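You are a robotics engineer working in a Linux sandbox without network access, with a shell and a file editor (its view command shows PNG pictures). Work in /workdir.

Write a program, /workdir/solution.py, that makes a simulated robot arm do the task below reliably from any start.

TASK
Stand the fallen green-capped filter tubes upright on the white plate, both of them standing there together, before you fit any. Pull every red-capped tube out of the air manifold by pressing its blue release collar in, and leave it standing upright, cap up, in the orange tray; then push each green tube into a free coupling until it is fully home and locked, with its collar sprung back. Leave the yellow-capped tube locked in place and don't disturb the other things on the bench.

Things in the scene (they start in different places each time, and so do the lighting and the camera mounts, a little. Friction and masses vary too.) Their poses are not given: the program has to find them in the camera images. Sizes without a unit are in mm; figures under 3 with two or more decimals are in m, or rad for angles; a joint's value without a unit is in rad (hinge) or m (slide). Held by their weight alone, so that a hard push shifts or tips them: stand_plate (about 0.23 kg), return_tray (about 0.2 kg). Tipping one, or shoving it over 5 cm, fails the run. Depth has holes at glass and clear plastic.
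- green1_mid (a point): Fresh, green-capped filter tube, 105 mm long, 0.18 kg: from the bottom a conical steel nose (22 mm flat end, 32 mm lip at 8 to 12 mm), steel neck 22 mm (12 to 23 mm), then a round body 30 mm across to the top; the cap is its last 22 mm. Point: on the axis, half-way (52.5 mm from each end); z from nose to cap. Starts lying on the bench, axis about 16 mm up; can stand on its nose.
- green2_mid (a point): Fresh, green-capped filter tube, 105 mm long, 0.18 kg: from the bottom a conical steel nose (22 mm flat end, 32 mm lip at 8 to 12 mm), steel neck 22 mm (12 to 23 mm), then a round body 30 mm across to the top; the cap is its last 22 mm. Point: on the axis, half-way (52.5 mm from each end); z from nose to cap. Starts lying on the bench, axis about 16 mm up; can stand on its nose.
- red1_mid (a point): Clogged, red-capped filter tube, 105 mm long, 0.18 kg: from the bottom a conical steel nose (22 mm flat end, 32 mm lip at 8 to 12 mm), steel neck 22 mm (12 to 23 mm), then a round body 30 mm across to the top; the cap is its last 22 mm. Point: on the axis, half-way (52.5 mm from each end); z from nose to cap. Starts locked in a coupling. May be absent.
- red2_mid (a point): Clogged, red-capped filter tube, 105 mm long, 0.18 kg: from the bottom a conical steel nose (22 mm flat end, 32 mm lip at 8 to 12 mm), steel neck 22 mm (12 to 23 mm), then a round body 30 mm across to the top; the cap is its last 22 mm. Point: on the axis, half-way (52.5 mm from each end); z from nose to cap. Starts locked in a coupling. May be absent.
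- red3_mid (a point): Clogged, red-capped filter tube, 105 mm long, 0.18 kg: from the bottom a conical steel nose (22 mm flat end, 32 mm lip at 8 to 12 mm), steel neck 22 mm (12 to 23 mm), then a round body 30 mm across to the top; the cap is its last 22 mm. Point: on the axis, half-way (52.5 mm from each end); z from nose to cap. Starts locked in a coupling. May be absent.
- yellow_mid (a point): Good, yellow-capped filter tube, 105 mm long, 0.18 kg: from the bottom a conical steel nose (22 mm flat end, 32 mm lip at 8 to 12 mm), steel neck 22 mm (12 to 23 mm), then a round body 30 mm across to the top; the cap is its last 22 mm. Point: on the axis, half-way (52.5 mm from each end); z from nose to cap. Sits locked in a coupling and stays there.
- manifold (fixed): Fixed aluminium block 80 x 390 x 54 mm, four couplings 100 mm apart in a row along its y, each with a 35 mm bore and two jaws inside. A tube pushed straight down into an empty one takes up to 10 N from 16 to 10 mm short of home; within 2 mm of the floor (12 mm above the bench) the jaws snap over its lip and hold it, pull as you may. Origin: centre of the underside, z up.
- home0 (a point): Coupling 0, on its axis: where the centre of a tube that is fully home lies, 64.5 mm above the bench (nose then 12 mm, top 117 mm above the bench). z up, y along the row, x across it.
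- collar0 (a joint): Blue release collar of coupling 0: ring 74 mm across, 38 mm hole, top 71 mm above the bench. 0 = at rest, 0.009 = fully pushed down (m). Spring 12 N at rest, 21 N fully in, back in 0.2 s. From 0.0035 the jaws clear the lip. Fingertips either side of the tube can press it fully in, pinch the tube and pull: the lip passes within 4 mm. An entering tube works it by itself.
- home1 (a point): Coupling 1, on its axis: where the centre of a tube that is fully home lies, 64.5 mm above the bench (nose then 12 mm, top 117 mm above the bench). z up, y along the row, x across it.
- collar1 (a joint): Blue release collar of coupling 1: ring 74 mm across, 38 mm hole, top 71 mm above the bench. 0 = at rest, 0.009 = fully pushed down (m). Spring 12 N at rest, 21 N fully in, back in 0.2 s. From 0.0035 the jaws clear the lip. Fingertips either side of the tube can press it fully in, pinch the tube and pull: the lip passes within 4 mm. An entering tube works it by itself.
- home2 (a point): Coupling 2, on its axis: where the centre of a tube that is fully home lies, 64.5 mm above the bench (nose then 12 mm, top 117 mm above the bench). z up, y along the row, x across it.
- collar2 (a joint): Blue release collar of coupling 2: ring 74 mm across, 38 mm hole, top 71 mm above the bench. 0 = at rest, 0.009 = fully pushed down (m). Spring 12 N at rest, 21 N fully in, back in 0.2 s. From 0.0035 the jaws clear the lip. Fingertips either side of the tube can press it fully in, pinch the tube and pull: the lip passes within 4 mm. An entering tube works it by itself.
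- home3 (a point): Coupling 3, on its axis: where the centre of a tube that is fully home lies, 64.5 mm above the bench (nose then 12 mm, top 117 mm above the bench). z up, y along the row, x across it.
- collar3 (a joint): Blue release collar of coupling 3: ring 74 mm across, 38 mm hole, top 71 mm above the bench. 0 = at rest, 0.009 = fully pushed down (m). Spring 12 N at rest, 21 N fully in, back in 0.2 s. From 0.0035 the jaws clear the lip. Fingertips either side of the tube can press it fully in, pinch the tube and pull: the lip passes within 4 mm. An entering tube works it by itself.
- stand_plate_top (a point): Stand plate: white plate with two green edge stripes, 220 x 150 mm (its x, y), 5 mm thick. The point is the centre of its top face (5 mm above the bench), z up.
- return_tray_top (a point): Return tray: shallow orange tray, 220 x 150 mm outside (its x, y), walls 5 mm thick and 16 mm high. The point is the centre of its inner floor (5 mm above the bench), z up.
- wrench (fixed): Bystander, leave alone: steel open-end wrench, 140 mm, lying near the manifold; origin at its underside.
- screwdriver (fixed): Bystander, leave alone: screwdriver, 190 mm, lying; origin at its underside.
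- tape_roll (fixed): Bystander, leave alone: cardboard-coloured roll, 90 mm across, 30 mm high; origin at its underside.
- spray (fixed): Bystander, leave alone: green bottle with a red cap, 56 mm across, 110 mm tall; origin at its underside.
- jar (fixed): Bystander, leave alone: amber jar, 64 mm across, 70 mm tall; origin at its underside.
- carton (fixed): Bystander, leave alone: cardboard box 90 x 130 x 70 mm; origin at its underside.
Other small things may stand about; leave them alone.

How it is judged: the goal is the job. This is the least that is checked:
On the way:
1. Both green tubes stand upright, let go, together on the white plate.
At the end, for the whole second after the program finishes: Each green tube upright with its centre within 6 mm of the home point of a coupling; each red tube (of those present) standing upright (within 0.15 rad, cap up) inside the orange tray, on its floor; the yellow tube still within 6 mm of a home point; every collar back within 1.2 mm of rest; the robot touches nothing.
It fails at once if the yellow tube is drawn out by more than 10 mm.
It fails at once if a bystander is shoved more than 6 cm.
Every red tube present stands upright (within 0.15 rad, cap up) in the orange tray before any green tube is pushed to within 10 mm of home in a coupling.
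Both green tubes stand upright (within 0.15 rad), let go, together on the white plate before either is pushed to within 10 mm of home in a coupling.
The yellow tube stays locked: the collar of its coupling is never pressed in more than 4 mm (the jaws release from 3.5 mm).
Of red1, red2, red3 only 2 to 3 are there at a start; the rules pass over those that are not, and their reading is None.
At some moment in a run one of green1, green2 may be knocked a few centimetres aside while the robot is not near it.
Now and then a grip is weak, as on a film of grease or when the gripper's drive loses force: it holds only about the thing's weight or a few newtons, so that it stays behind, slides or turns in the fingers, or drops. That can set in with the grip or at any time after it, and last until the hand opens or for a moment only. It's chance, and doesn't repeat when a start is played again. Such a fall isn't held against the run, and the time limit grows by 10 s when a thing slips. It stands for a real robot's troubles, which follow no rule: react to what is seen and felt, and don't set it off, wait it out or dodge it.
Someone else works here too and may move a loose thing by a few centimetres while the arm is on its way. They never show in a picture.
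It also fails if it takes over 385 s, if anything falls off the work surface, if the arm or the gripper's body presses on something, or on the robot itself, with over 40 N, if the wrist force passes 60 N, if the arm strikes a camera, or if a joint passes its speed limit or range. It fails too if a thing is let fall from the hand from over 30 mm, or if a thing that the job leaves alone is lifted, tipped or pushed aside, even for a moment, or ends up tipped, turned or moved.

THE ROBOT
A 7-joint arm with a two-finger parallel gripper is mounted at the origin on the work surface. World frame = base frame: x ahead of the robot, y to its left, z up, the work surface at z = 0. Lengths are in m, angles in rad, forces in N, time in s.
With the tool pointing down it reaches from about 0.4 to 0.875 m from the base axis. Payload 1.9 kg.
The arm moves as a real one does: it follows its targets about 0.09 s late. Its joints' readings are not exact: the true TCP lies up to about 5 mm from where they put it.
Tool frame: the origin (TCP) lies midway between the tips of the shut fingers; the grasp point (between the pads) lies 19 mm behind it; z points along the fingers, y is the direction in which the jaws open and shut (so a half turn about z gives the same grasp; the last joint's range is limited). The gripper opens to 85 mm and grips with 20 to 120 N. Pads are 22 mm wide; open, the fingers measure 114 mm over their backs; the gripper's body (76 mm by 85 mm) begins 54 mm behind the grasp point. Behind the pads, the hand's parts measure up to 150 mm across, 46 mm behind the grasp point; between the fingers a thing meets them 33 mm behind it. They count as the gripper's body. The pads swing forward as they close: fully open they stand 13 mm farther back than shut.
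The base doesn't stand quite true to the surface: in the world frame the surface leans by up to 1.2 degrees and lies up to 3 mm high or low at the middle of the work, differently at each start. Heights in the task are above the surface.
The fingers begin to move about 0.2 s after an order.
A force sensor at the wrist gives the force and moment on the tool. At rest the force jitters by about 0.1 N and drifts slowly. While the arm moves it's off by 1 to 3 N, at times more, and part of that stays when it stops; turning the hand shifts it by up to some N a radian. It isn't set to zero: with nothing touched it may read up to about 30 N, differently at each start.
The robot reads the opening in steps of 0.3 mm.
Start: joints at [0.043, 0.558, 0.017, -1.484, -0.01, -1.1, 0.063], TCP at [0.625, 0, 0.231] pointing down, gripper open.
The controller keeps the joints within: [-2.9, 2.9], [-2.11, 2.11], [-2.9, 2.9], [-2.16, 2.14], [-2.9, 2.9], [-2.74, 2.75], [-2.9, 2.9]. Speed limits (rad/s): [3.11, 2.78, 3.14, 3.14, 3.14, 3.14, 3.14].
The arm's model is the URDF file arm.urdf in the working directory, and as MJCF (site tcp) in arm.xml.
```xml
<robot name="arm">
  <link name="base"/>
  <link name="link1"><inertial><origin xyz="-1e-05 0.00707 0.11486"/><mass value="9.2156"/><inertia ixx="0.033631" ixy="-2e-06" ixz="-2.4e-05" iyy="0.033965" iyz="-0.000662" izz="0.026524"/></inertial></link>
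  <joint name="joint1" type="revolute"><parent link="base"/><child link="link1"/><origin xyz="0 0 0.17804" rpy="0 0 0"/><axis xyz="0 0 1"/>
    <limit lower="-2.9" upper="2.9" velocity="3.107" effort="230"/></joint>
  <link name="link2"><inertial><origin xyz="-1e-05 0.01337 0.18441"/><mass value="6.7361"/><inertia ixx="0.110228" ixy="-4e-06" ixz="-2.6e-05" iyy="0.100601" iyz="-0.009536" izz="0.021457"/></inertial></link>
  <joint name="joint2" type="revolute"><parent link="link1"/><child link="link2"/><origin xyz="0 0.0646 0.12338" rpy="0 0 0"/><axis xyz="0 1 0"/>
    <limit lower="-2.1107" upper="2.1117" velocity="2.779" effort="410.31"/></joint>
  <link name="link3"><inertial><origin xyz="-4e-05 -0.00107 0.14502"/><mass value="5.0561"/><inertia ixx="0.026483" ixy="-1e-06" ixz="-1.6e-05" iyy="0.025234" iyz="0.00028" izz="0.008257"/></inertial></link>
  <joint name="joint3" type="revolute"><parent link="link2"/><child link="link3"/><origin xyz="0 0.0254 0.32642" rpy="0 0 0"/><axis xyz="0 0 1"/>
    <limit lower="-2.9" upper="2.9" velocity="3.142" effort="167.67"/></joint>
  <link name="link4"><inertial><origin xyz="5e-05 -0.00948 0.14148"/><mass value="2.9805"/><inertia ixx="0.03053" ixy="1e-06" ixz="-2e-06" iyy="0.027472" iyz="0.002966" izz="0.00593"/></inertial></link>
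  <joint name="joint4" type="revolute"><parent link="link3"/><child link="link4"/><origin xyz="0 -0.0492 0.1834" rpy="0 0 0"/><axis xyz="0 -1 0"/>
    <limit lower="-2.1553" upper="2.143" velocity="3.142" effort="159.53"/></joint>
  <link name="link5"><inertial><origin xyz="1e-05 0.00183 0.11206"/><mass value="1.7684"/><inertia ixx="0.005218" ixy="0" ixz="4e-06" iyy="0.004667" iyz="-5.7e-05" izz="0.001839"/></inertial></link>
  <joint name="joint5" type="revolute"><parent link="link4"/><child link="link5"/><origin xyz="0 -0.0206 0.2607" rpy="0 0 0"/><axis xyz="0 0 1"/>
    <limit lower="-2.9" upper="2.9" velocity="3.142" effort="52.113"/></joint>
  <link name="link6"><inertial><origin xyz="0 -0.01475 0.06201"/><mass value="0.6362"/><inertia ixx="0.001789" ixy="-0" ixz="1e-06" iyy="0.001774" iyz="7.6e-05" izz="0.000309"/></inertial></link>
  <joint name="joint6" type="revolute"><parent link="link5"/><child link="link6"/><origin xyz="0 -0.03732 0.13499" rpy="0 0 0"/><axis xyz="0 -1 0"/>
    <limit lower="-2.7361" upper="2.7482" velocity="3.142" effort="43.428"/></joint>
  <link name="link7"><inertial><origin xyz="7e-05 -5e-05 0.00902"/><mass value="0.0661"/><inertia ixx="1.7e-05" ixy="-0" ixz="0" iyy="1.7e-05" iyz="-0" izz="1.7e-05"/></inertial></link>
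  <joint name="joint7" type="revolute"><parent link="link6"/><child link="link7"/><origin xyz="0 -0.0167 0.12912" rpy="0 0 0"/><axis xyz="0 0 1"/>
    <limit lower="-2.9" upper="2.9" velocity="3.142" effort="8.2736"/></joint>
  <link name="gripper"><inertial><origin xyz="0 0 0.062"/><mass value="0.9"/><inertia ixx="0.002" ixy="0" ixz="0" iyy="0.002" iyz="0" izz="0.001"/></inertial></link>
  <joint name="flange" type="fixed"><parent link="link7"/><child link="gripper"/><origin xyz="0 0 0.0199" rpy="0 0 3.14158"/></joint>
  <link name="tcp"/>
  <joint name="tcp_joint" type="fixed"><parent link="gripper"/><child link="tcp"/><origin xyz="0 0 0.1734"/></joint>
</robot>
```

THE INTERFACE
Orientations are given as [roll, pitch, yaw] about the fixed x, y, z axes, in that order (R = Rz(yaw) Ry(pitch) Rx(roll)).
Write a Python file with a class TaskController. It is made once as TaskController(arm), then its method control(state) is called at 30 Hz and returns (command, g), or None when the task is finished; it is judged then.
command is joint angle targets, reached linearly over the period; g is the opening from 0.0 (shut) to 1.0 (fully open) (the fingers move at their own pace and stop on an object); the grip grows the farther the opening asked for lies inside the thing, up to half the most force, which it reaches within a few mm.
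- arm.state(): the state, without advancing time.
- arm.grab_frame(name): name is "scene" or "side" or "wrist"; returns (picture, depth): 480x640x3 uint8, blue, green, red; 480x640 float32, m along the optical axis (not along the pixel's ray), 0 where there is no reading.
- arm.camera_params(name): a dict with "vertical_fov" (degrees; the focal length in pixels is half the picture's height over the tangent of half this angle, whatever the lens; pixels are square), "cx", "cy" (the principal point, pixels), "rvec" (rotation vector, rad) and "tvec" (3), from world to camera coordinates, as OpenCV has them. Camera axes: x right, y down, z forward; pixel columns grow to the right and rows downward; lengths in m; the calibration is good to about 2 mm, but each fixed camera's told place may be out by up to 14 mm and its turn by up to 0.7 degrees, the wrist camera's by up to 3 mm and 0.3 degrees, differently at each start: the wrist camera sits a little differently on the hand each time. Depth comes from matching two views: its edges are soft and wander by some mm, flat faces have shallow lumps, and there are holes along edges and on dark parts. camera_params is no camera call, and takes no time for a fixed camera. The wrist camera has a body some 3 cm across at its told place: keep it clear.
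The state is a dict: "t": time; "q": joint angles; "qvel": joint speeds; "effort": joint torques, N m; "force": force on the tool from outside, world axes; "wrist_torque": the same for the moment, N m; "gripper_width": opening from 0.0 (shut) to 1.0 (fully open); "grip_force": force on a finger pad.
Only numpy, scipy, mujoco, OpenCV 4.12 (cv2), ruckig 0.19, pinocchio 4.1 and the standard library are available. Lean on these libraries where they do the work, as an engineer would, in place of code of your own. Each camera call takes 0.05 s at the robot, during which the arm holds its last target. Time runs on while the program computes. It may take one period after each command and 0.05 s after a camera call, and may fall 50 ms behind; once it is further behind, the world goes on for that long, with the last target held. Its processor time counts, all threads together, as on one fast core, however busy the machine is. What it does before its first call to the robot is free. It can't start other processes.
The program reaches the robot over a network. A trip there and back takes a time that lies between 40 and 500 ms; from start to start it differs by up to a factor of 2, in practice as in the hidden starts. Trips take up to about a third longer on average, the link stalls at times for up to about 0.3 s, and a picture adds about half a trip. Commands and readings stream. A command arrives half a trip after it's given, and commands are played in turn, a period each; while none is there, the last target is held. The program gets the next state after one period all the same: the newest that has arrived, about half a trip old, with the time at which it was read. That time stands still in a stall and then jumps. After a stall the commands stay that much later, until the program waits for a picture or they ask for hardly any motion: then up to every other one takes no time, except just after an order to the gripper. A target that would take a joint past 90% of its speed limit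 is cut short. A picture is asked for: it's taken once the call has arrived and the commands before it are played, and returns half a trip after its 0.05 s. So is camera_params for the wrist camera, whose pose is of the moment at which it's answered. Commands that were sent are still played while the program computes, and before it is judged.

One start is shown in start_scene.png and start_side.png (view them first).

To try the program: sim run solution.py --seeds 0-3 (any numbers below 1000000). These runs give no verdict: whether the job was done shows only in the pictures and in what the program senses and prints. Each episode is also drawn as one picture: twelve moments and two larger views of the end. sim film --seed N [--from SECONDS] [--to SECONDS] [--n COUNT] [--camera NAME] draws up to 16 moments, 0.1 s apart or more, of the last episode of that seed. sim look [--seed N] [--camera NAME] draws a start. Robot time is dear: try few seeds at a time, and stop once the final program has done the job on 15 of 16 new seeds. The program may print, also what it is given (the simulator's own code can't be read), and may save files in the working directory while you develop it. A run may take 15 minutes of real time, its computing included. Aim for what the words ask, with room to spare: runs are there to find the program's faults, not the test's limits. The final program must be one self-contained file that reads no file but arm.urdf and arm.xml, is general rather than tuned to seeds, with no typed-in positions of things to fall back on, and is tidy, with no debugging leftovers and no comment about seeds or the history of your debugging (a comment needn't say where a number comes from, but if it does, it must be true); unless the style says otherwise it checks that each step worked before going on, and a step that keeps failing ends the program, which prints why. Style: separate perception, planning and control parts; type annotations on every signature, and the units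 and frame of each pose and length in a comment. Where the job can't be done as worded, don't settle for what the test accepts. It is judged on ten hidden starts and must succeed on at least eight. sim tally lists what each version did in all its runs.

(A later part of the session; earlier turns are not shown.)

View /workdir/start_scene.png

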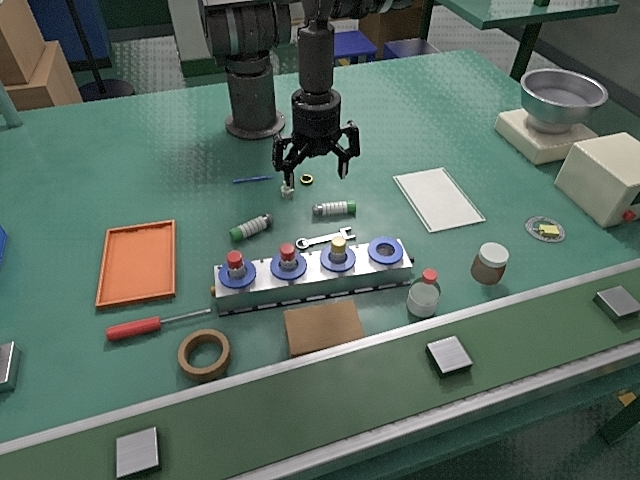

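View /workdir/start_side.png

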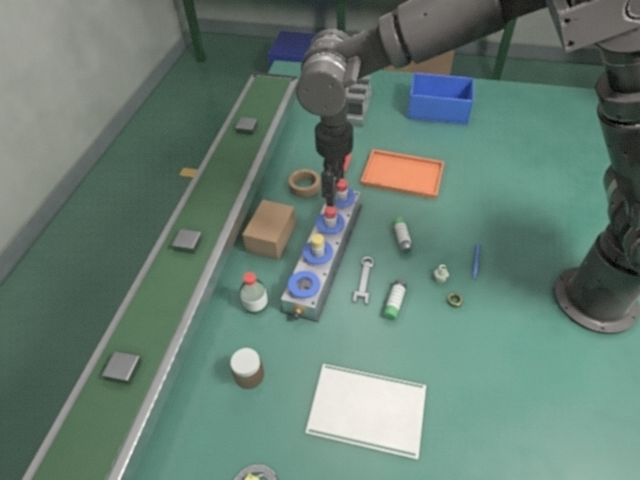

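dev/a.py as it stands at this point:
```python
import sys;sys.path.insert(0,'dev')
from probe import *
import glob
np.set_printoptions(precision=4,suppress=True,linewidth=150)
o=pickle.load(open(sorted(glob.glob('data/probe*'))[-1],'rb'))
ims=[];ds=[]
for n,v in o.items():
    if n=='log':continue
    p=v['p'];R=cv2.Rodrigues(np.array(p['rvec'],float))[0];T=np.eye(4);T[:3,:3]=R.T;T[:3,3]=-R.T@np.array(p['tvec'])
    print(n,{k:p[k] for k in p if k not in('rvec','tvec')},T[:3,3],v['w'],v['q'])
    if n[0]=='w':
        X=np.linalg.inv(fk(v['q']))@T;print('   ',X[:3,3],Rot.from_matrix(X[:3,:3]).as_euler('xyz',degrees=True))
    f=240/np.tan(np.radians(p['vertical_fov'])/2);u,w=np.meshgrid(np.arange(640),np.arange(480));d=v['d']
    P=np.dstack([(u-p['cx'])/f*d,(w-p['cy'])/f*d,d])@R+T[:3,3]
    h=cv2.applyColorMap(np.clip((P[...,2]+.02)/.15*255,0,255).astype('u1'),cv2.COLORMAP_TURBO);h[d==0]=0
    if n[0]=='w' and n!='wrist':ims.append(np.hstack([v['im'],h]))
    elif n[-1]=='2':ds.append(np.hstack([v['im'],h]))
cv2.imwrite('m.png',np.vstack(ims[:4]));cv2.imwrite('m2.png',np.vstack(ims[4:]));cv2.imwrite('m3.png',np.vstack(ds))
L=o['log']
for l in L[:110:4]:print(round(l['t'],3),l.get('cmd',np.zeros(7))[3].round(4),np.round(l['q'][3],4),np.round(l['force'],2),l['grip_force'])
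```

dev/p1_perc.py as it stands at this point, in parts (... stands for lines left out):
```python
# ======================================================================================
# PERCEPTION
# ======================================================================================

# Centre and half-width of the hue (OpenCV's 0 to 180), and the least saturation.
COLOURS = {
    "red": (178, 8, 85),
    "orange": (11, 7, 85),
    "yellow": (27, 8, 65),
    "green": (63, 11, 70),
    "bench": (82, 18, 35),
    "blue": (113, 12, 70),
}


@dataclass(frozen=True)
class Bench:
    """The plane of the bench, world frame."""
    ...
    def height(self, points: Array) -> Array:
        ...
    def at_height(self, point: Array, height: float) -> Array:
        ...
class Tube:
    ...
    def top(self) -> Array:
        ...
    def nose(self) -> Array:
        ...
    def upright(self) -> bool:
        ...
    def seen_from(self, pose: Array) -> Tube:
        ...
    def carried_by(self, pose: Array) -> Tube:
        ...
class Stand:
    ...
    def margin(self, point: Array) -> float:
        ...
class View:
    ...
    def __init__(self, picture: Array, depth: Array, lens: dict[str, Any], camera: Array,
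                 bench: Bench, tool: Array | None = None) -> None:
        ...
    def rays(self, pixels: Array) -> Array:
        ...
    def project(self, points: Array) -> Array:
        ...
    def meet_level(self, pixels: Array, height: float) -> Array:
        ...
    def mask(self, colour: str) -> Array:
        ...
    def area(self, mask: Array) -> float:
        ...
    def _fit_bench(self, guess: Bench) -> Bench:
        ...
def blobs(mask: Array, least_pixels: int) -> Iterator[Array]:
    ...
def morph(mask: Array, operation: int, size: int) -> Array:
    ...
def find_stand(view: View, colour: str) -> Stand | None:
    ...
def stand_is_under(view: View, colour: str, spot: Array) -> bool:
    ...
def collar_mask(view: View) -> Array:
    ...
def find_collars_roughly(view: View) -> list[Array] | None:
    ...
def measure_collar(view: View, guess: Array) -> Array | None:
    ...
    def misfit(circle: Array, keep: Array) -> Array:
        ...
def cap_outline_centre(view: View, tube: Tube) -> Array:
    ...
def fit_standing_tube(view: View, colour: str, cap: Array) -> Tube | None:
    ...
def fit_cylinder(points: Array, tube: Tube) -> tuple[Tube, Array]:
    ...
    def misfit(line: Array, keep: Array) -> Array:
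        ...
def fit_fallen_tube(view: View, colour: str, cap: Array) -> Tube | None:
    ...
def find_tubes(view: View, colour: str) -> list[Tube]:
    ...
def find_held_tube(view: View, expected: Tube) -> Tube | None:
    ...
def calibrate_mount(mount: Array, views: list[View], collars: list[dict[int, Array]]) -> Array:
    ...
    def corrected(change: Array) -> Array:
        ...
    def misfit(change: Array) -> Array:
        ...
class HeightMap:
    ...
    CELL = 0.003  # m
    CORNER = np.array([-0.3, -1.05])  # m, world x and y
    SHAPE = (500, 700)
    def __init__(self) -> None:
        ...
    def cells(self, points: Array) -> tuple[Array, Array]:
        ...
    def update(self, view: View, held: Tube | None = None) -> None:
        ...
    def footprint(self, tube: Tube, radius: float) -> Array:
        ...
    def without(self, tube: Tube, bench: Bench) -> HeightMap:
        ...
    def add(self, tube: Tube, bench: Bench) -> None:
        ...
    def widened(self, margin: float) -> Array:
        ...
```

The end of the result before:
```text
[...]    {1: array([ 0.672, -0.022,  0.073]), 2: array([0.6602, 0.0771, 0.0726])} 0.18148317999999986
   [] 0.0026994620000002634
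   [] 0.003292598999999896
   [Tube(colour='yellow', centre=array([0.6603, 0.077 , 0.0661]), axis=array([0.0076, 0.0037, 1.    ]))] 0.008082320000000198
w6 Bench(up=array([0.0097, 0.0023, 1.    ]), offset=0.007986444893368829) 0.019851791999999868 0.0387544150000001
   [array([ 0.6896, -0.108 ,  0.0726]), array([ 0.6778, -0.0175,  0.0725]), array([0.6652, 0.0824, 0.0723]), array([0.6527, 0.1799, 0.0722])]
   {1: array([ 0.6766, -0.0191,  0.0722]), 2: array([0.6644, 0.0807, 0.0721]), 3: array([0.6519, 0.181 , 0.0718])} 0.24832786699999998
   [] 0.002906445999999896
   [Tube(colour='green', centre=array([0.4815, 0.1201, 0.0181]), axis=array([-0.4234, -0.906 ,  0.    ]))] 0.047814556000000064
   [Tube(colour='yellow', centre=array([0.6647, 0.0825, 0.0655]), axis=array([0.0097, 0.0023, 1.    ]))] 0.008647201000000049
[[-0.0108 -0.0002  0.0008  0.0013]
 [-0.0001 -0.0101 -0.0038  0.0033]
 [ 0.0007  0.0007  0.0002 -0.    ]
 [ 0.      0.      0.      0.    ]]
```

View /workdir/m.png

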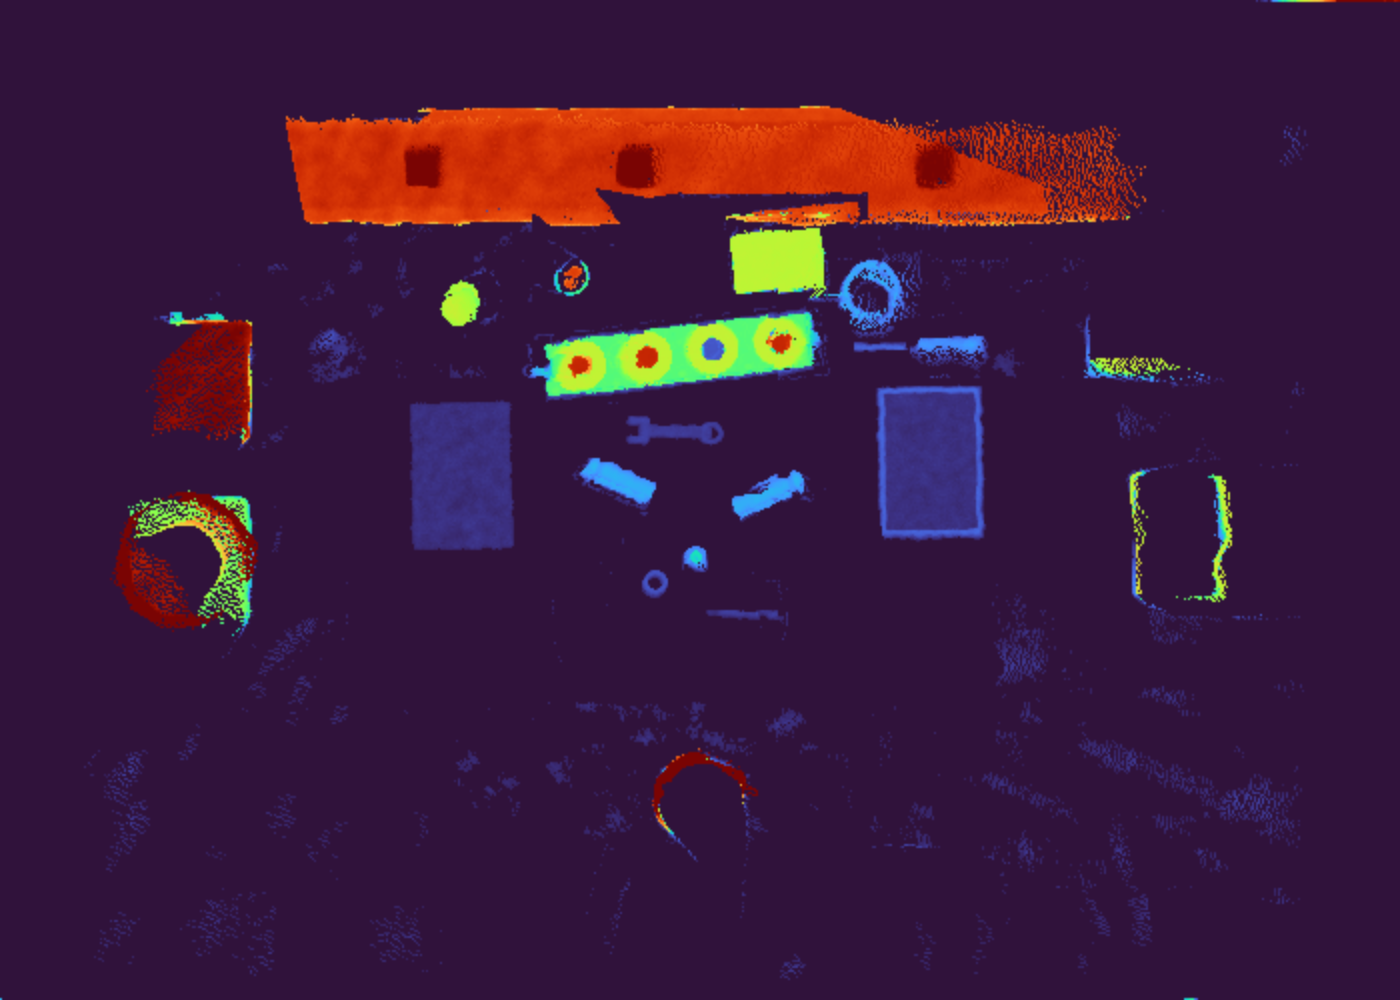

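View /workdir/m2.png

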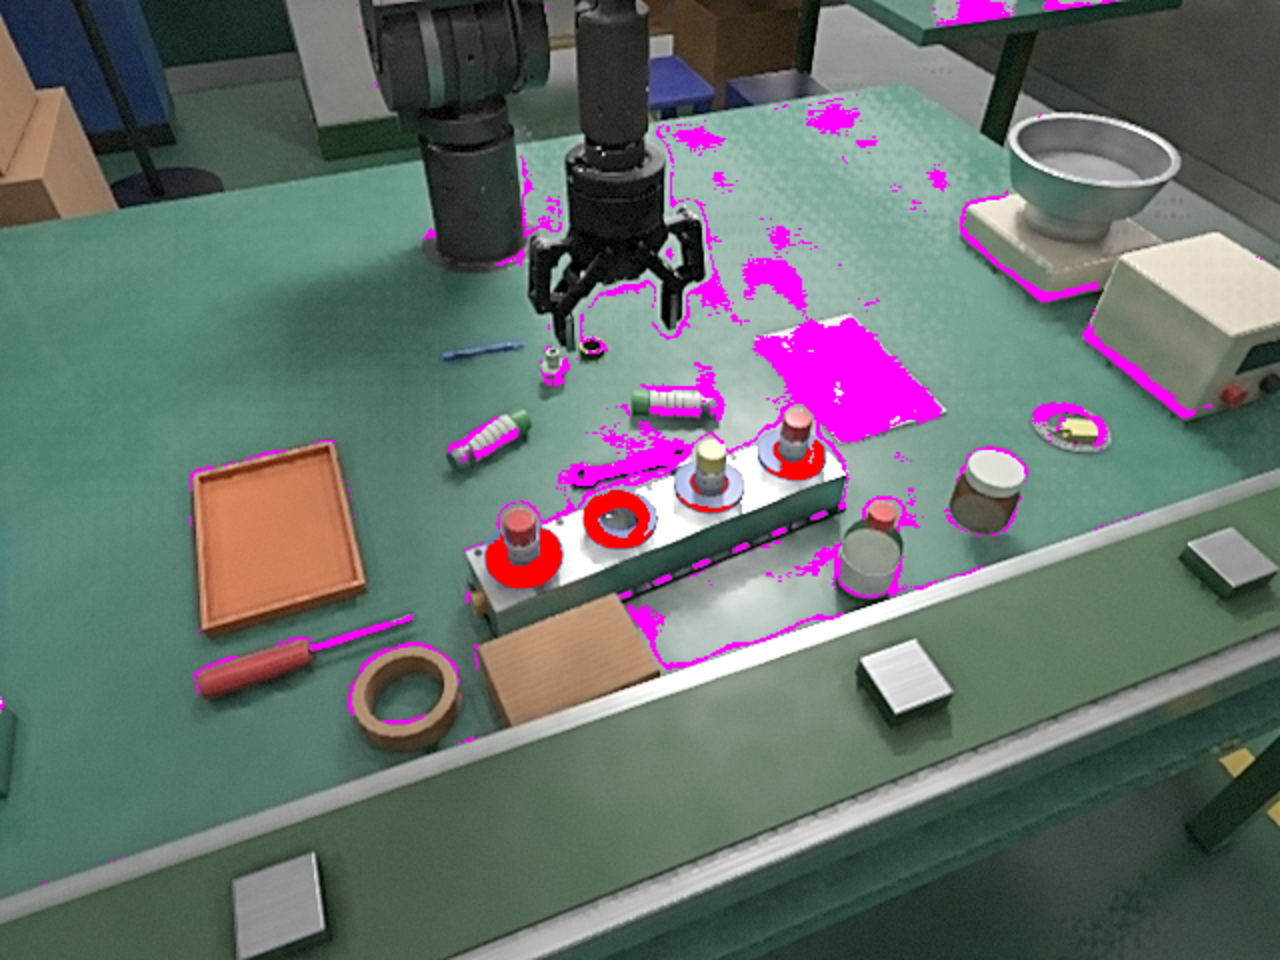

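```bash
cd /workdir; sed -i 's/"blue": (113, 12, 70)/"blue": (113, 12, 40)/; s/"red": (178, 8, 85)/"red": (178, 9, 60)/; s/"yellow": (27, 8, 65)/"yellow": (27, 8, 55)/; s/"green": (63, 11, 70)/"green": (63, 11, 55)/; s/"orange": (11, 7, 85)/"orange": (11, 7, 60)/' dev/p1_perc.py
cat > dev/p2_plan.py <<'E'
# ======================================================================================
# PLANNING
# ======================================================================================

GRIP_OPENING = 0.022  # m, asked of the fingers to grip a tube
CLEAR_OPENING = 0.058  # m, to reach round a tube or let it go
PAD_HALF_WIDTH = 0.011  # m
TOP_GRIP_DEPTH = 0.036  # m, from a standing tube's top down to the TCP
HOVER = 0.022  # m, from a held tube down to where it will rest, for the last look


class Kinematics:
    """The arm's model. Joint 3 stays at zero, so that each tool pose has one posture."""

    FREE = [0, 1, 3, 4, 5, 6]

    def __init__(self) -> None:
        self.model = pin.buildModelFromUrdf("arm.urdf")
        self.data = self.model.createData()
        self.tcp = self.model.getFrameId("tcp")
        self.lower = self.model.lowerPositionLimit + 0.05  # rad
        self.upper = self.model.upperPositionLimit - 0.05  # rad
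        self.lower[5], self.upper[5] = -2.15, -0.2  # camera off the forearm; wrist not straight

    def tool_pose(self, joints: Array) -> Array:
        """The tool's world pose at these joint angles (rad)."""
        pin.framesForwardKinematics(self.model, self.data, joints)
        return self.data.oMf[self.tcp].homogeneous.copy()

    def solve(self, pose: Array, start: Array | None = None) -> Array | None:
        """Joint angles (rad) for a world pose of the tool, near start if that is given."""
        if start is None:
            wrist = transform(pose, np.array([0.0, 0.0, -0.32]))
            joints = np.array([np.arctan2(wrist[1], wrist[0]), 0.6, 0, -1.5, 0, -1.1, 0])
            turn = self.tool_pose(joints)[:3, :3].T @ pose[:3, :3]
            joints[6] = np.arctan2(turn[1, 0] - turn[0, 1], turn[0, 0] + turn[1, 1])
        else:
            joints = start.copy()
        for _ in range(40):
            now = self.tool_pose(joints)
            error = np.append(pose[:3, 3] - now[:3, 3], pin.log3(pose[:3, :3] @ now[:3, :3].T))
            if np.linalg.norm(error) < 1e-6:
                if start is None:
                    joints[6] = (joints[6] + np.pi) % (2 * np.pi) - np.pi
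                return joints if np.all((joints > self.lower) & (joints < self.upper)) else None
            jacobian = pin.computeFrameJacobian(self.model, self.data, joints, self.tcp,
                                                pin.LOCAL_WORLD_ALIGNED)[:, self.FREE]
            step = np.linalg.solve(jacobian.T @ jacobian + 1e-6 * np.eye(6), jacobian.T @ error)
            joints[self.FREE] += step * min(1.0, 0.4 / np.abs(step).max())
        return None

    def line(self, start: Array, goal: Array) -> Array | None:
        """The joint path (rad) that takes the tool straight to a world pose."""
        first = self.tool_pose(start)
        shift, turn = goal[:3, 3] - first[:3, 3], pin.log3(goal[:3, :3] @ first[:3, :3].T)
        count = 2 + int(np.linalg.norm(shift) / 0.008 + np.linalg.norm(turn) / 0.05)
        path = [start]
        for share in np.linspace(0, 1, count)[1:]:
            pose = shifted(first, share * shift)
            pose[:3, :3] = pin.exp3(share * turn) @ first[:3, :3]
            path.append(self.solve(pose, path[-1]))
            if path[-1] is None:
                return None
        return np.array(path)

    def time_path(self, path: Array, speed: float) -> list[Array]:
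        """Joint targets (rad), one a period, along a path at up to a TCP speed (m/s)."""
        positions = np.array([self.tool_pose(joints)[:3, 3] for joints in path])
        joint_speeds = np.array([1.0, 1.0, 1.0, 1.0, 1.3, 1.3, 1.7])  # rad/s
        durations = np.maximum(np.linalg.norm(np.diff(positions, axis=0), axis=1) / speed,
                               np.max(np.abs(np.diff(path, axis=0)) / joint_speeds, axis=1))
        stations = np.append(0.0, np.cumsum(durations + 1e-9))  # s, at full speed
        limits = ruckig.InputParameter(1)
        limits.target_position = [stations[-1]]
        limits.max_velocity, limits.max_acceleration, limits.max_jerk = [1.0], [3.5], [25.0]
        profile = ruckig.Trajectory(1)
        ruckig.Ruckig(1).calculate(limits, profile)
        times = np.arange(PERIOD, profile.duration + PERIOD, PERIOD).clip(max=profile.duration)
        reached = [profile.at_time(time)[0][0] for time in times]
        return list(np.column_stack([np.interp(reached, stations, column) for column in path.T]))


def pad_setback(opening: float) -> float:
    """How far (m) the fingertips stand behind the TCP at an opening (m), as the pads swing."""
    return 0.013 * (opening / FULL_OPENING) ** 2.6


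def box_points(low: Iterable[float], high: Iterable[float], step: float) -> Array:
    """Points (m) on the surface of a box between two corners (m), about step (m) apart."""
    lines = [np.linspace(a, b, 2 + int(abs(b - a) / step)) for a, b in zip(low, high)]
    grid = np.stack(np.meshgrid(*lines, indexing="ij"), axis=-1)
    inside = np.zeros(grid.shape[:3], bool)
    inside[1:-1, 1:-1, 1:-1] = True
    return grid[~inside]


def finger_points(opening: float) -> Array:
    """The outside (m, tool frame) of both fingers at an opening (m)."""
    inner, tip = opening / 2, -pad_setback(opening)
    finger = np.vstack([
        box_points((-PAD_HALF_WIDTH, inner, tip), (PAD_HALF_WIDTH, inner + 0.008, tip - 0.038), 0.004),
        box_points((-0.008, inner + 0.008, tip - 0.01), (0.008, inner + 0.015, tip - 0.038), 0.005),
        box_points((-0.014, inner, tip - 0.038), (0.014, inner + 0.022, tip - 0.055), 0.007)])
    return np.vstack([finger, finger * (1, -1, 1)])


def body_points(camera: Array) -> Array:
    """The outside (m, tool frame) of linkage, gripper, wrist and the camera at its place (m)."""
    return np.vstack([box_points((-0.020, -0.075, -0.062), (0.020, 0.075, -0.120), 0.015),
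                      box_points((-0.038, -0.043, -0.073), (0.038, 0.043, -0.175), 0.015),
                      box_points((-0.048, -0.048, -0.175), (0.048, 0.048, -0.260), 0.025),
                      box_points((-0.085, -0.085, -0.260), (0.085, 0.085, -0.380), 0.035),
                      box_points(camera - 0.022, camera + 0.022, 0.015)])


def tube_points(tube: Tube) -> Array:
    """The outside (m) of a box round a tube, in the tube's frame of reference."""
    half = np.array([0.012, 0.012, TUBE_LENGTH / 2])
    frame = make_pose(tube.centre, tube.axis, np.eye(3)[np.argmin(np.abs(tube.axis))])
    return transform(frame, box_points(-half, half, 0.01))


@dataclass(frozen=True)
class Grasp:
    """How to take hold of a tube."""

    pose: Array  # tool, world frame
    opening: float  # m, on the way in
    before: Array  # tool, world frame: backed off along the fingers, for the last look


class Planner:
    """Chooses grasps, places and routes that keep clear of everything on a height map."""

    def __init__(self, kinematics: Kinematics, heights: HeightMap, bench: Bench, camera: Array) -> None:
        """camera: the wrist camera's place (m, tool frame)."""
        self.kinematics, self.map, self.bench = kinematics, heights, bench
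        self.close, self.wide = heights.widened(0.003), heights.widened(0.015)
        self.body = body_points(camera)

    def gap(self, points: Array, heights: Array) -> float:
        """The least height (m) of world points (m) above a map's heights."""
        return float(np.min(self.bench.height(points) - heights[self.map.cells(points)]))

    def hand_fits(self, pose: Array, openings: Iterable[float]) -> bool:
        """Whether the hand is free at a world pose, with each of the openings (m)."""
        fingers = np.vstack([finger_points(opening) for opening in openings])
        return (self.gap(transform(pose, self.body), self.wide) > 0.008
                and self.gap(transform(pose, fingers), self.close) > 0.001)

    def pointing_down(self, point: Array, height: float, towards: Array | None = None) -> Array:
        """The tool's world pose at a height (m) over a world point (m), camera outward or towards."""
        return make_pose(self.bench.at_height(point, height), -self.bench.up,
                         point if towards is None else towards)

    def look_pose(self, point: Array, height: float) -> Array:
        """A world pose of the tool, at a height (m), from which a world point (m) is in view."""
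        distance = np.linalg.norm(point[:2])
        return self.pointing_down(point * np.clip(distance, 0.42, 0.76) / distance, height)

    def route(self, start: Array, goal: Array, held: Tube | None, via: Array | None = None) -> Array:
        """A joint path (rad) to a world pose, arching as high as it must; held: tool frame.

        via: a world pose of the tool to swing by on the way.
        """
        end = self.kinematics.solve(goal)
        if end is None:
            raise StepFailed("a pose is out of reach")
        parts = [self.body, finger_points(FULL_OPENING if held is None else 2 * TUBE_RADIUS)]
        points = np.vstack(parts + ([] if held is None else [tube_points(held)]))
        first = self.kinematics.tool_pose(start)
        lowest = min(self.gap(transform(pose, points), self.wide) for pose in (first, goal))
        corners = [(first, start)] + ([] if via is None else [(via, start)]) + [(goal, end)]
        level = min(first[2, 3], goal[2, 3])
        for rise in np.arange(0.0, 0.34, 0.02):
            raised = [self.kinematics.solve(shifted(pose, (0, 0, max(0.0, level + rise - pose[2, 3]))), near)
                      for pose, near in corners]
            if any(joints is None for joints in raised):
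                continue
            controls = np.array([start, *raised, end])
            knots = np.r_[0, 0, np.linspace(0, 1, len(controls) - 1), 1, 1]
            path = BSpline(knots, controls, 2)(np.linspace(0, 1, 81))
            poses = np.array([self.kinematics.tool_pose(joints) for joints in path[::2]])
            from_ends = np.minimum(*(np.linalg.norm(poses[:, :3, 3] - pose[:3, 3], axis=1)
                                     for pose in (first, goal)))
            wanted = np.where(from_ends < 0.015, min(lowest - 0.003, 0.012), 0.012)  # m
            if all(self.gap(transform(pose, points), self.wide) > gap for pose, gap in zip(poses, wanted)):
                return path
        raise StepFailed("no free route")

    def grasps(self, tube: Tube) -> Iterator[Grasp]:
        """Free and reachable grasps on a tube (world frame) that is off the map, best first."""
        poses = self._top_grasps(tube) if tube.upright else self._side_grasps(tube)
        for pose in poses:
            for opening in (CLEAR_OPENING, 0.042):
                backed = [shifted(pose, -distance * pose[:3, 2]) for distance in (0.0, 0.02, 0.04, 0.065)]
                if (self.hand_fits(pose, (opening, 2 * TUBE_RADIUS))
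                        and all(self.hand_fits(step, (opening,)) for step in backed[1:])
                        and all(self.kinematics.solve(step) is not None for step in (pose, backed[-1]))):
                    yield Grasp(pose, opening, backed[-1])
                    break

    def _top_grasps(self, tube: Tube) -> Iterator[Array]:
        """Tool poses (world) straight down over a standing tube."""
        for turn in (0.0, 0.5, -0.5, 1.0, -1.0, 1.5, -1.5, 2.0, -2.0):  # rad
            yield make_pose(tube.top - TOP_GRIP_DEPTH * tube.axis, -tube.axis, heading(turn))

    def _side_grasps(self, tube: Tube) -> Iterator[Array]:
        """Tool poses (world) across a fallen tube.

        The hand leans towards the cap, so that it still points downwards once the tube is upright.
        The last resort, square to the tube, serves to lay it down somewhere better.
        """
        above = unit(across(self.bench.up, tube.axis))
        for degrees, depth in ((40, 0.0125), (30, 0.0125), (50, 0.0125), (0, 0.0125), (0, 0.004), (-25, 0.0125)):
            lean = np.radians(degrees)
            forward = -np.cos(lean) * above - np.sin(lean) * tube.axis
            # depth: of the pad's lowest corner below the tube's axis
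            beyond = (depth - PAD_HALF_WIDTH * abs(np.sin(lean))) / np.cos(lean)
            beyond += pad_setback(2 * TUBE_RADIUS)
            for side, station in itertools.product((-1, 1), (0.0, 0.012, -0.012, 0.024)):
                point = tube.centre + station * tube.axis + beyond * forward
                yield make_pose(point, forward, side * tube.axis)

    def holding_pose(self, held: Tube, goal: Tube, jaws: Array) -> Array:
        """The tool's world pose that puts a held tube (tool frame) at goal, jaws along a vector."""
        in_hand = make_pose(held.centre, held.axis, np.array([0.0, 1.0, 0.0]))
        return make_pose(goal.centre, goal.axis, jaws) @ np.linalg.inv(in_hand)

    def can_release(self, pose: Array) -> bool:
        """Whether the hand can come down to a world pose, open there and back off."""
        above, away = shifted(pose, HOVER * self.bench.up), shifted(pose, -0.075 * pose[:3, 2])
        return (self.hand_fits(pose, (2 * TUBE_RADIUS, CLEAR_OPENING))
                and self.hand_fits(away, (CLEAR_OPENING,))
                and all(self.kinematics.solve(step) is not None for step in (pose, above, away)))

    def room_at(self, point: Array, floor: float) -> float:
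        """The distance (m) from a world point (m) to the nearest thing well above floor (m)."""
        row, column = self.map.cells(point)
        window = self.map.heights[row - 35:row + 36, column - 35:column + 36]
        distances = np.linalg.norm(np.argwhere(window > floor + 0.02) - 35, axis=1)
        return float(distances.min(initial=35) * self.map.CELL)

    def standing_place(self, held: Tube, stand: Stand, start: Array) -> tuple[Tube, Array] | None:
        """Where on a stand to leave a held tube (tool frame), and the tool's world pose for it."""
        offsets = [(0.058, 0), (-0.058, 0), (0, 0)]  # m, along and sideways
        offsets += list(itertools.product((0.06, -0.06, 0.03, -0.03, 0), (0.03, -0.03)))
        for along, sideways in offsets:
            spot = stand.centre + along * stand.along + sideways * stand.sideways
            goal = Tube(held.colour, spot + self.bench.up * TUBE_LENGTH / 2, self.bench.up)
            if self.room_at(spot, STAND_HEIGHT) < 0.036:
                continue
            options = []
            for yaw in np.arange(16) * np.pi / 8:
                pose = self.holding_pose(held, goal, heading(yaw))
                joints = self.kinematics.solve(pose)
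                if joints is not None:
                    travel = np.linalg.norm((joints - start) * (1, 1, 1, 1, 1, 1, 0.5))
                    options.append((travel + 2 * max(0.0, joints[5] + 0.7), pose))
            for _, pose in sorted(options, key=lambda option: option[0]):
                if self.can_release(pose):
                    return goal, pose
        return None

    def lying_place(self, held: Tube, stand: Stand) -> tuple[Tube, Array] | None:
        """Where to lay a held tube (tool frame) so that it is easy to stand up, and the tool's pose."""
        spots = [stand.centre + along * stand.along for along in (0.0, 0.05, -0.05)]
        spots += [self.bench.at_height(radius * heading(bearing), 0.0)
                  for bearing in np.linspace(0.25, 0.0, 3) * np.sign(stand.centre[1])
                  for radius in (0.5, 0.46, 0.54)]
        for spot, end, side in itertools.product(spots, (1, -1), (1, -1)):
            axis = end * unit(np.cross(self.bench.up, spot))
            goal = Tube(held.colour, spot + LIP_RADIUS * self.bench.up, axis)
            pose = self.holding_pose(held, goal, side * np.cross(self.bench.up, axis))
            flat = self.map.heights[self.map.footprint(goal, 0.03)].max() < self.bench.height(spot) + 0.004
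            if flat and pose[2, 2] < -0.5 and self.can_release(shifted(pose, 0.002 * self.bench.up)):
                return goal, pose
        return None


E
cat > dev/p3_robot.py <<'E'
# ======================================================================================
# CONTROL
# ======================================================================================

FAST, CARRYING, CAREFUL = 0.40, 0.25, 0.07  # TCP speeds, m/s


class Robot:
    """Basic actions of arm, gripper and cameras."""

    def __init__(self, arm: Any, kinematics: Kinematics) -> None:
        self.arm, self.kinematics = arm, kinematics
        self.state: dict[str, Any] = arm.state()
        self.joints = np.array(self.state["q"])  # rad, as last commanded
        self.opening = FULL_OPENING  # m, as last commanded
        self.last_held_at = np.zeros(3)  # m, world: the TCP when a tube was last in the grip
        self.lens = arm.camera_params("wrist")
        self.mount = np.linalg.inv(self.sensed_pose) @ self.camera_pose(self.lens)  # tool frame

    @staticmethod
    def camera_pose(lens: dict[str, Any]) -> Array:
        """A camera's world pose from its parameters."""
        pose = np.eye(4)
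        pose[:3, :3] = Rotation.from_rotvec(np.ravel(lens["rvec"])).as_matrix()
        pose[:3, 3] = np.ravel(lens["tvec"])
        return np.linalg.inv(pose)

    @property
    def pose(self) -> Array:
        """The tool's world pose as last commanded."""
        return self.kinematics.tool_pose(self.joints)

    @property
    def sensed_pose(self) -> Array:
        """The tool's world pose in the newest state."""
        return self.kinematics.tool_pose(np.array(self.state["q"]))

    @property
    def width(self) -> float:
        """The opening (m) in the newest state."""
        return self.state["gripper_width"] * FULL_OPENING

    @property
    def holding(self) -> bool:
        """Whether the fingers were told to grip and have stopped on something as thick as a tube."""
        return self.opening < 2 * TUBE_RADIUS and self.width > self.opening + 0.002

    def send(self, joints: Array) -> Steps[None]:
        """Command joint angles (rad) for one period."""
        self.joints = joints
        yield joints, self.opening / FULL_OPENING
        if self.holding:
            self.last_held_at = self.sensed_pose[:3, 3]

    def wait(self, seconds: float, until: Callable[[], bool] = lambda: False) -> Steps[bool]:
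        """Hold still for a time (s), or until a condition is met; whether it was."""
        for _ in range(round(seconds / PERIOD)):
            if until():
                return True
            yield from self.send(self.joints)
        return until()

    def settle(self) -> Steps[None]:
        """Wait until the state shows the arm at rest at its target."""
        yield from self.wait(1.2, lambda: np.abs(self.state["q"] - self.joints).max() < 0.0006
                             and np.abs(self.state["qvel"]).max() < 0.004)

    def feel(self) -> Steps[Array]:
        """The force (N, world axes, not zeroed) once the arm is at rest."""
        yield from self.settle()
        samples = []
        for _ in range(4):
            yield from self.send(self.joints)
            samples.append(self.state["force"])
        return np.mean(samples, axis=0)

    def follow(self, path: Array, speed: float) -> Steps[None]:
        """Play a joint path (rad) at up to a TCP speed (m/s)."""
        for joints in self.kinematics.time_path(path, speed):
            yield from self.send(joints)

    def move_straight(self, pose: Array, speed: float) -> Steps[None]:
        """Take the tool along a line to a world pose, at up to speed (m/s)."""
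        path = self.kinematics.line(self.joints, pose)
        if path is None:
            raise StepFailed("a straight move is out of reach")
        yield from self.follow(path, speed)

    def move_fingers(self, opening: float) -> Steps[None]:
        """Ask for an opening (m) and wait until the fingers are there or have a firm hold."""
        closing, self.opening = opening < self.opening, opening
        yield from self.wait(2.0, lambda: abs(self.width - opening) < 0.001
                             or (closing and self.state["grip_force"] > 15))
        yield from self.wait(0.15)

    def fixed_view(self, name: str, bench: Bench) -> View:
        """A picture from a fixed camera."""
        lens = self.arm.camera_params(name)
        return View(*self.arm.grab_frame(name), lens, self.camera_pose(lens), bench)

    def wrist_view(self, bench: Bench) -> Steps[View]:
        """A picture from the wrist camera, taken at rest."""
        yield from self.wait(0.2)
        picture, depth = self.arm.grab_frame("wrist")
        self.state = self.arm.state()
        tool = self.sensed_pose
        return View(picture, depth, self.lens, tool @ self.mount, bench, tool)


E
cat > dev/exp1.py <<'E'
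import pickle,time
class TaskController:
    def __init__(s,arm):
        s.r=Robot(arm,Kinematics());s.g=s.run();s.log=[];s.V={};s.tag=''
    def control(s,st):
        s.r.state=st;c=next(s.g,None)
        s.log.append(dict(st,cmd=s.r.pose[:3,3],meas=s.r.sensed_pose[:3,3],op=s.r.opening,tag=s.tag))
        if c is None:pickle.dump((s.log,s.V),open('data/exp1.pkl','wb'))
        return c
    def run(s):
        np.set_printoptions(precision=4,suppress=True)
        r=s.r;v=r.fixed_view('side',Bench(np.array([0,0,1.]),0));cs=find_collars_roughly(v)
        v=yield from r.wrist_view(v.bench);b=v.bench
        c=measure_collar(v,cs[0]);row=unit(cs[3]-cs[0]);x=np.cross(row,b.up)
        P=make_pose(b.at_height(c,.15),-b.up,x)
        yield from r.move_straight(P,.2)
        q=r.joints.copy();vs=[]
        for t in(-1.57,1.57,0):
            yield from r.follow(np.array([r.joints,q+np.eye(7)[6]*t]),1)
            vs.append((yield from r.wrist_view(b)));print(np.abs(r.state['q']-r.joints).max())
        C=[{0:measure_collar(v,c)} for v in vs];print(C,[v.bench for v in vs],[find_tubes(v,'red') for v in vs])
        m=calibrate_mount(r.mount,vs,C);print(m-r.mount);r.mount=m
        s.V['cal']=[v.picture for v in vs]
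        v=yield from r.wrist_view(b);b=v.bench;c=measure_collar(v,c);print(c,b,b.height(c),find_tubes(v,'red'))
        s.tag='open';yield from r.move_fingers(.040)
        s.tag='down';yield from r.move_straight(make_pose(c+.004*b.up,-b.up,x),CAREFUL)
        f0=yield from r.feel()
        s.tag='press'
        for i in range(40):
            yield from r.move_straight(shifted(r.pose,-.001*b.up),.05);yield from r.wait(.5)
            f=(yield from r.feel())-f0
            print('cmd',round((r.pose[:3,3]-c)@b.up*1e3,2),'meas',round((r.sensed_pose[:3,3]-c)@b.up*1e3,2),f,round(r.width*1e3,1))
            if f[2]>24:break
        s.tag='grip'
        for o in(.034,.030,.029,.028,.027):
            r.opening=o;yield from r.wait(1.);f=(yield from r.feel())-f0;print(o,round(r.width*1e3,1),r.state['grip_force'],f)
        s.V['pinch']=yield from r.wrist_view(b)
        s.tag='pull'
        for i in range(12):
            yield from r.move_straight(shifted(r.pose,.0015*b.up),.05);yield from r.wait(.5)
            f=(yield from r.feel())-f0
            print('cmd',round((r.pose[:3,3]-c)@b.up*1e3,2),'meas',round((r.sensed_pose[:3,3]-c)@b.up*1e3,2),f,round(r.width*1e3,1))
            if f[2]<-15:return
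        s.tag='lift';yield from r.move_straight(shifted(r.pose,.075*b.up),.05)
        for o in(.026,.025,.024,.022,.018):
            r.opening=o;yield from r.wait(.9);print(o,round(r.width*1e3,1),r.state['grip_force'])
        v=s.V['held']=yield from r.wrist_view(b)
        print(find_held_tube(v,Tube('red',np.zeros(3),np.array([0,0,-1.]))),measure_collar(v,c))
E
cat dev/p0_head.py dev/p1_perc.py dev/p2_plan.py dev/p3_robot.py dev/exp1.py > dev/e1.py; sed -i "s/s.V\['pinch'\]=yield from r.wrist_view(b)/s.V['pinch']=vars((yield from r.wrist_view(b)))['picture']/; s/v=s.V\['held'\]=yield from r.wrist_view(b)/v=yield from r.wrist_view(b);s.V['held']=v.picture/" dev/e1.py; sim run dev/e1.py --seeds 1
```

```text
seed 1: ran (99.77 s, 0.56 s of it while the program computed)
  peaks (forces smoothed over 0.04 s; joint_speed as a share of its limit): {'wrist_N': 56.66, 'joint_speed': 0.53}; upsets: ['green2 knocked at 38.7 s']
  printed:
    0.001086196315357113
    0.0011886054969714177
    0.0011869032557247916
    [{0: array([ 0.6821, -0.1223,  0.0723])}, {0: array([ 0.6878, -0.118 ,  0.0732])}, {0: array([ 0.6825, -0.1178,  0.0722])}] [Bench(up=array([0.0088, 0.0058, 0.9999]), offset=0.006923732063271391), Bench(up=array([0.007 , 0.0023, 1.    ]), offset=0.007084521372455989), Bench(up=array([0.0105, 0.004 , 0.9999]), offset=0.008245155153466037)] [[Tube(colour='red', centre=array([ 0.6819, -0.1236,  0.0657]), axis=array([0.0088, 0.0058, 0.9999]))], [Tube(colour='red', centre=array([ 0.688 , -0.1161,  0.0666]), axis=array([0.007 , 0.0023, 1.    ]))], [Tube(colour='red', centre=array([ 0.6806, -0.1178,  0.0658]), axis=array([0.0105, 0.004 , 0.9999]))]]
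    [[ 0.0003 -0.0005  0.0018  0.0015]
     [-0.     -0.      0.001   0.0027]
     [-0.0009  0.0018  0.0005 -0.    ]
     [ 0.      0.      0.      0.    ]]
    [ 0.6847 -0.1205  0.0721] Bench(up=array([0.0084, 0.0045, 1.    ]), offset=0.006688736747363879) 0.07063627067340841 [Tube(colour='red', centre=array([ 0.6828, -0.1205,  0.0656]), axis=array([0.0084, 0.0045, 1.    ]))]
    cmd 3.0 meas 2.3 [-0.0405 -0.1899  0.0737] 40.0
    cmd 2.0 meas 1.45 [-0.1411 -0.259   0.228 ] 40.0
    cmd 1.0 meas 0.71 [-0.2238 -0.1527  0.1689] 40.0
    cmd 0.0 meas -0.15 [-0.0538 -0.2303  0.1286] 40.0
    cmd -1.0 meas -1.51 [-0.108  -0.0998 -0.0382] 40.0
    cmd -2.0 meas -2.48 [-0.0739 -0.0351  0.2312] 40.0
    cmd -3.0 meas -2.87 [-0.5549  0.5298  8.0644] 40.0
    cmd -4.0 meas -2.87 [-2.5513  0.8031  9.1575] 40.0
    cmd -5.0 meas -4.02 [-3.3727  1.0872 12.7683] 40.0
    cmd -6.0 meas -4.84 [-4.9012  1.1519 13.6145] 40.0
    cmd -7.0 meas -5.67 [-6.2047  1.1764 14.4129] 40.0
    cmd -8.0 meas -6.5 [-7.5955  1.3089 15.4899] 40.0
    cmd -9.0 meas -7.33 [-8.7982  1.4305 16.186 ] 40.0
    cmd -10.0 meas -8.43 [-6.8032  0.905  17.2683] 40.0
    cmd -11.0 meas -9.26 [-8.1805  0.8914 18.1169] 40.0
    cmd -12.0 meas -10.1 [-9.4369  0.9969 18.8631] 40.0
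    cmd -13.0 meas -11.18 [-7.6119  0.4445 20.0158] 40.0
    cmd -14.0 meas -11.97 [-9.1366  0.7354 22.65  ] 40.0
    cmd -15.0 meas -12.05 [-11.7892   1.77    33.1273] 40.0
    0.034 34.2 26.998784879688174 [-7.3491  1.9559 54.382 ]
    0.03 30.3 28.30318573414843 [-5.3995 -6.7198 46.2905]
    0.029 29.7 42.025856257187115 [-5.821  -8.3299 49.751 ]
    0.028 29.0 60.30106243357295 [-6.2528 -8.9874 53.4192]
    0.027 29.0 64.13111285772175 [-6.3955 -9.0271 54.2443]
    cmd -13.5 meas -11.4 [-6.3919 -9.0258 54.2859] 29.0
    cmd -12.0 meas -11.4 [-6.413  -9.1151 54.1841] 29.0
    cmd -10.5 meas -11.29 [ -3.9454 -10.8851  41.0121] 29.0
    cmd -9.0 meas -11.16 [  0.1159 -12.6468  28.0616] 29.0
    cmd -7.5 meas -10.93 [ 3.2157 -8.1687 17.08  ] 28.7
    cmd -6.0 meas -9.85 [ 5.544  -8.6047 15.025 ] 28.7
    cmd -4.5 meas -8.56 [ 7.1562 -6.288  14.7066] 28.7
    cmd -3.0 meas -7.33 [ 9.0406 -6.4778 13.3759] 28.7
    cmd -1.5 meas -6.16 [10.2784 -3.2656 11.9185] 28.7
    cmd 0.0 meas -5.4 [9.0848 0.9265 7.5488] 28.7
    cmd 1.5 meas -4.79 [8.4638 4.1264 1.7915] 28.7
    cmd 3.0 meas -4.17 [ 8.6642  7.552  -4.352 ] 28.7
    0.026 28.4 69.10834908485413
    0.025 28.4 69.10804867744446
    0.024 28.4 69.10697937011719
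    0.022 28.4 69.10744071006775
    0.018 28.4 69.10678625106812
    Tube(colour='red', centre=array([ 0.0005,  0.0001, -0.0037]), axis=array([-0.0913, -0.0022, -0.9958])) [ 0.6846 -0.1205  0.0721]
seed 1 drawn, picture: /workdir/pics/film_2_1.png
1 run
```

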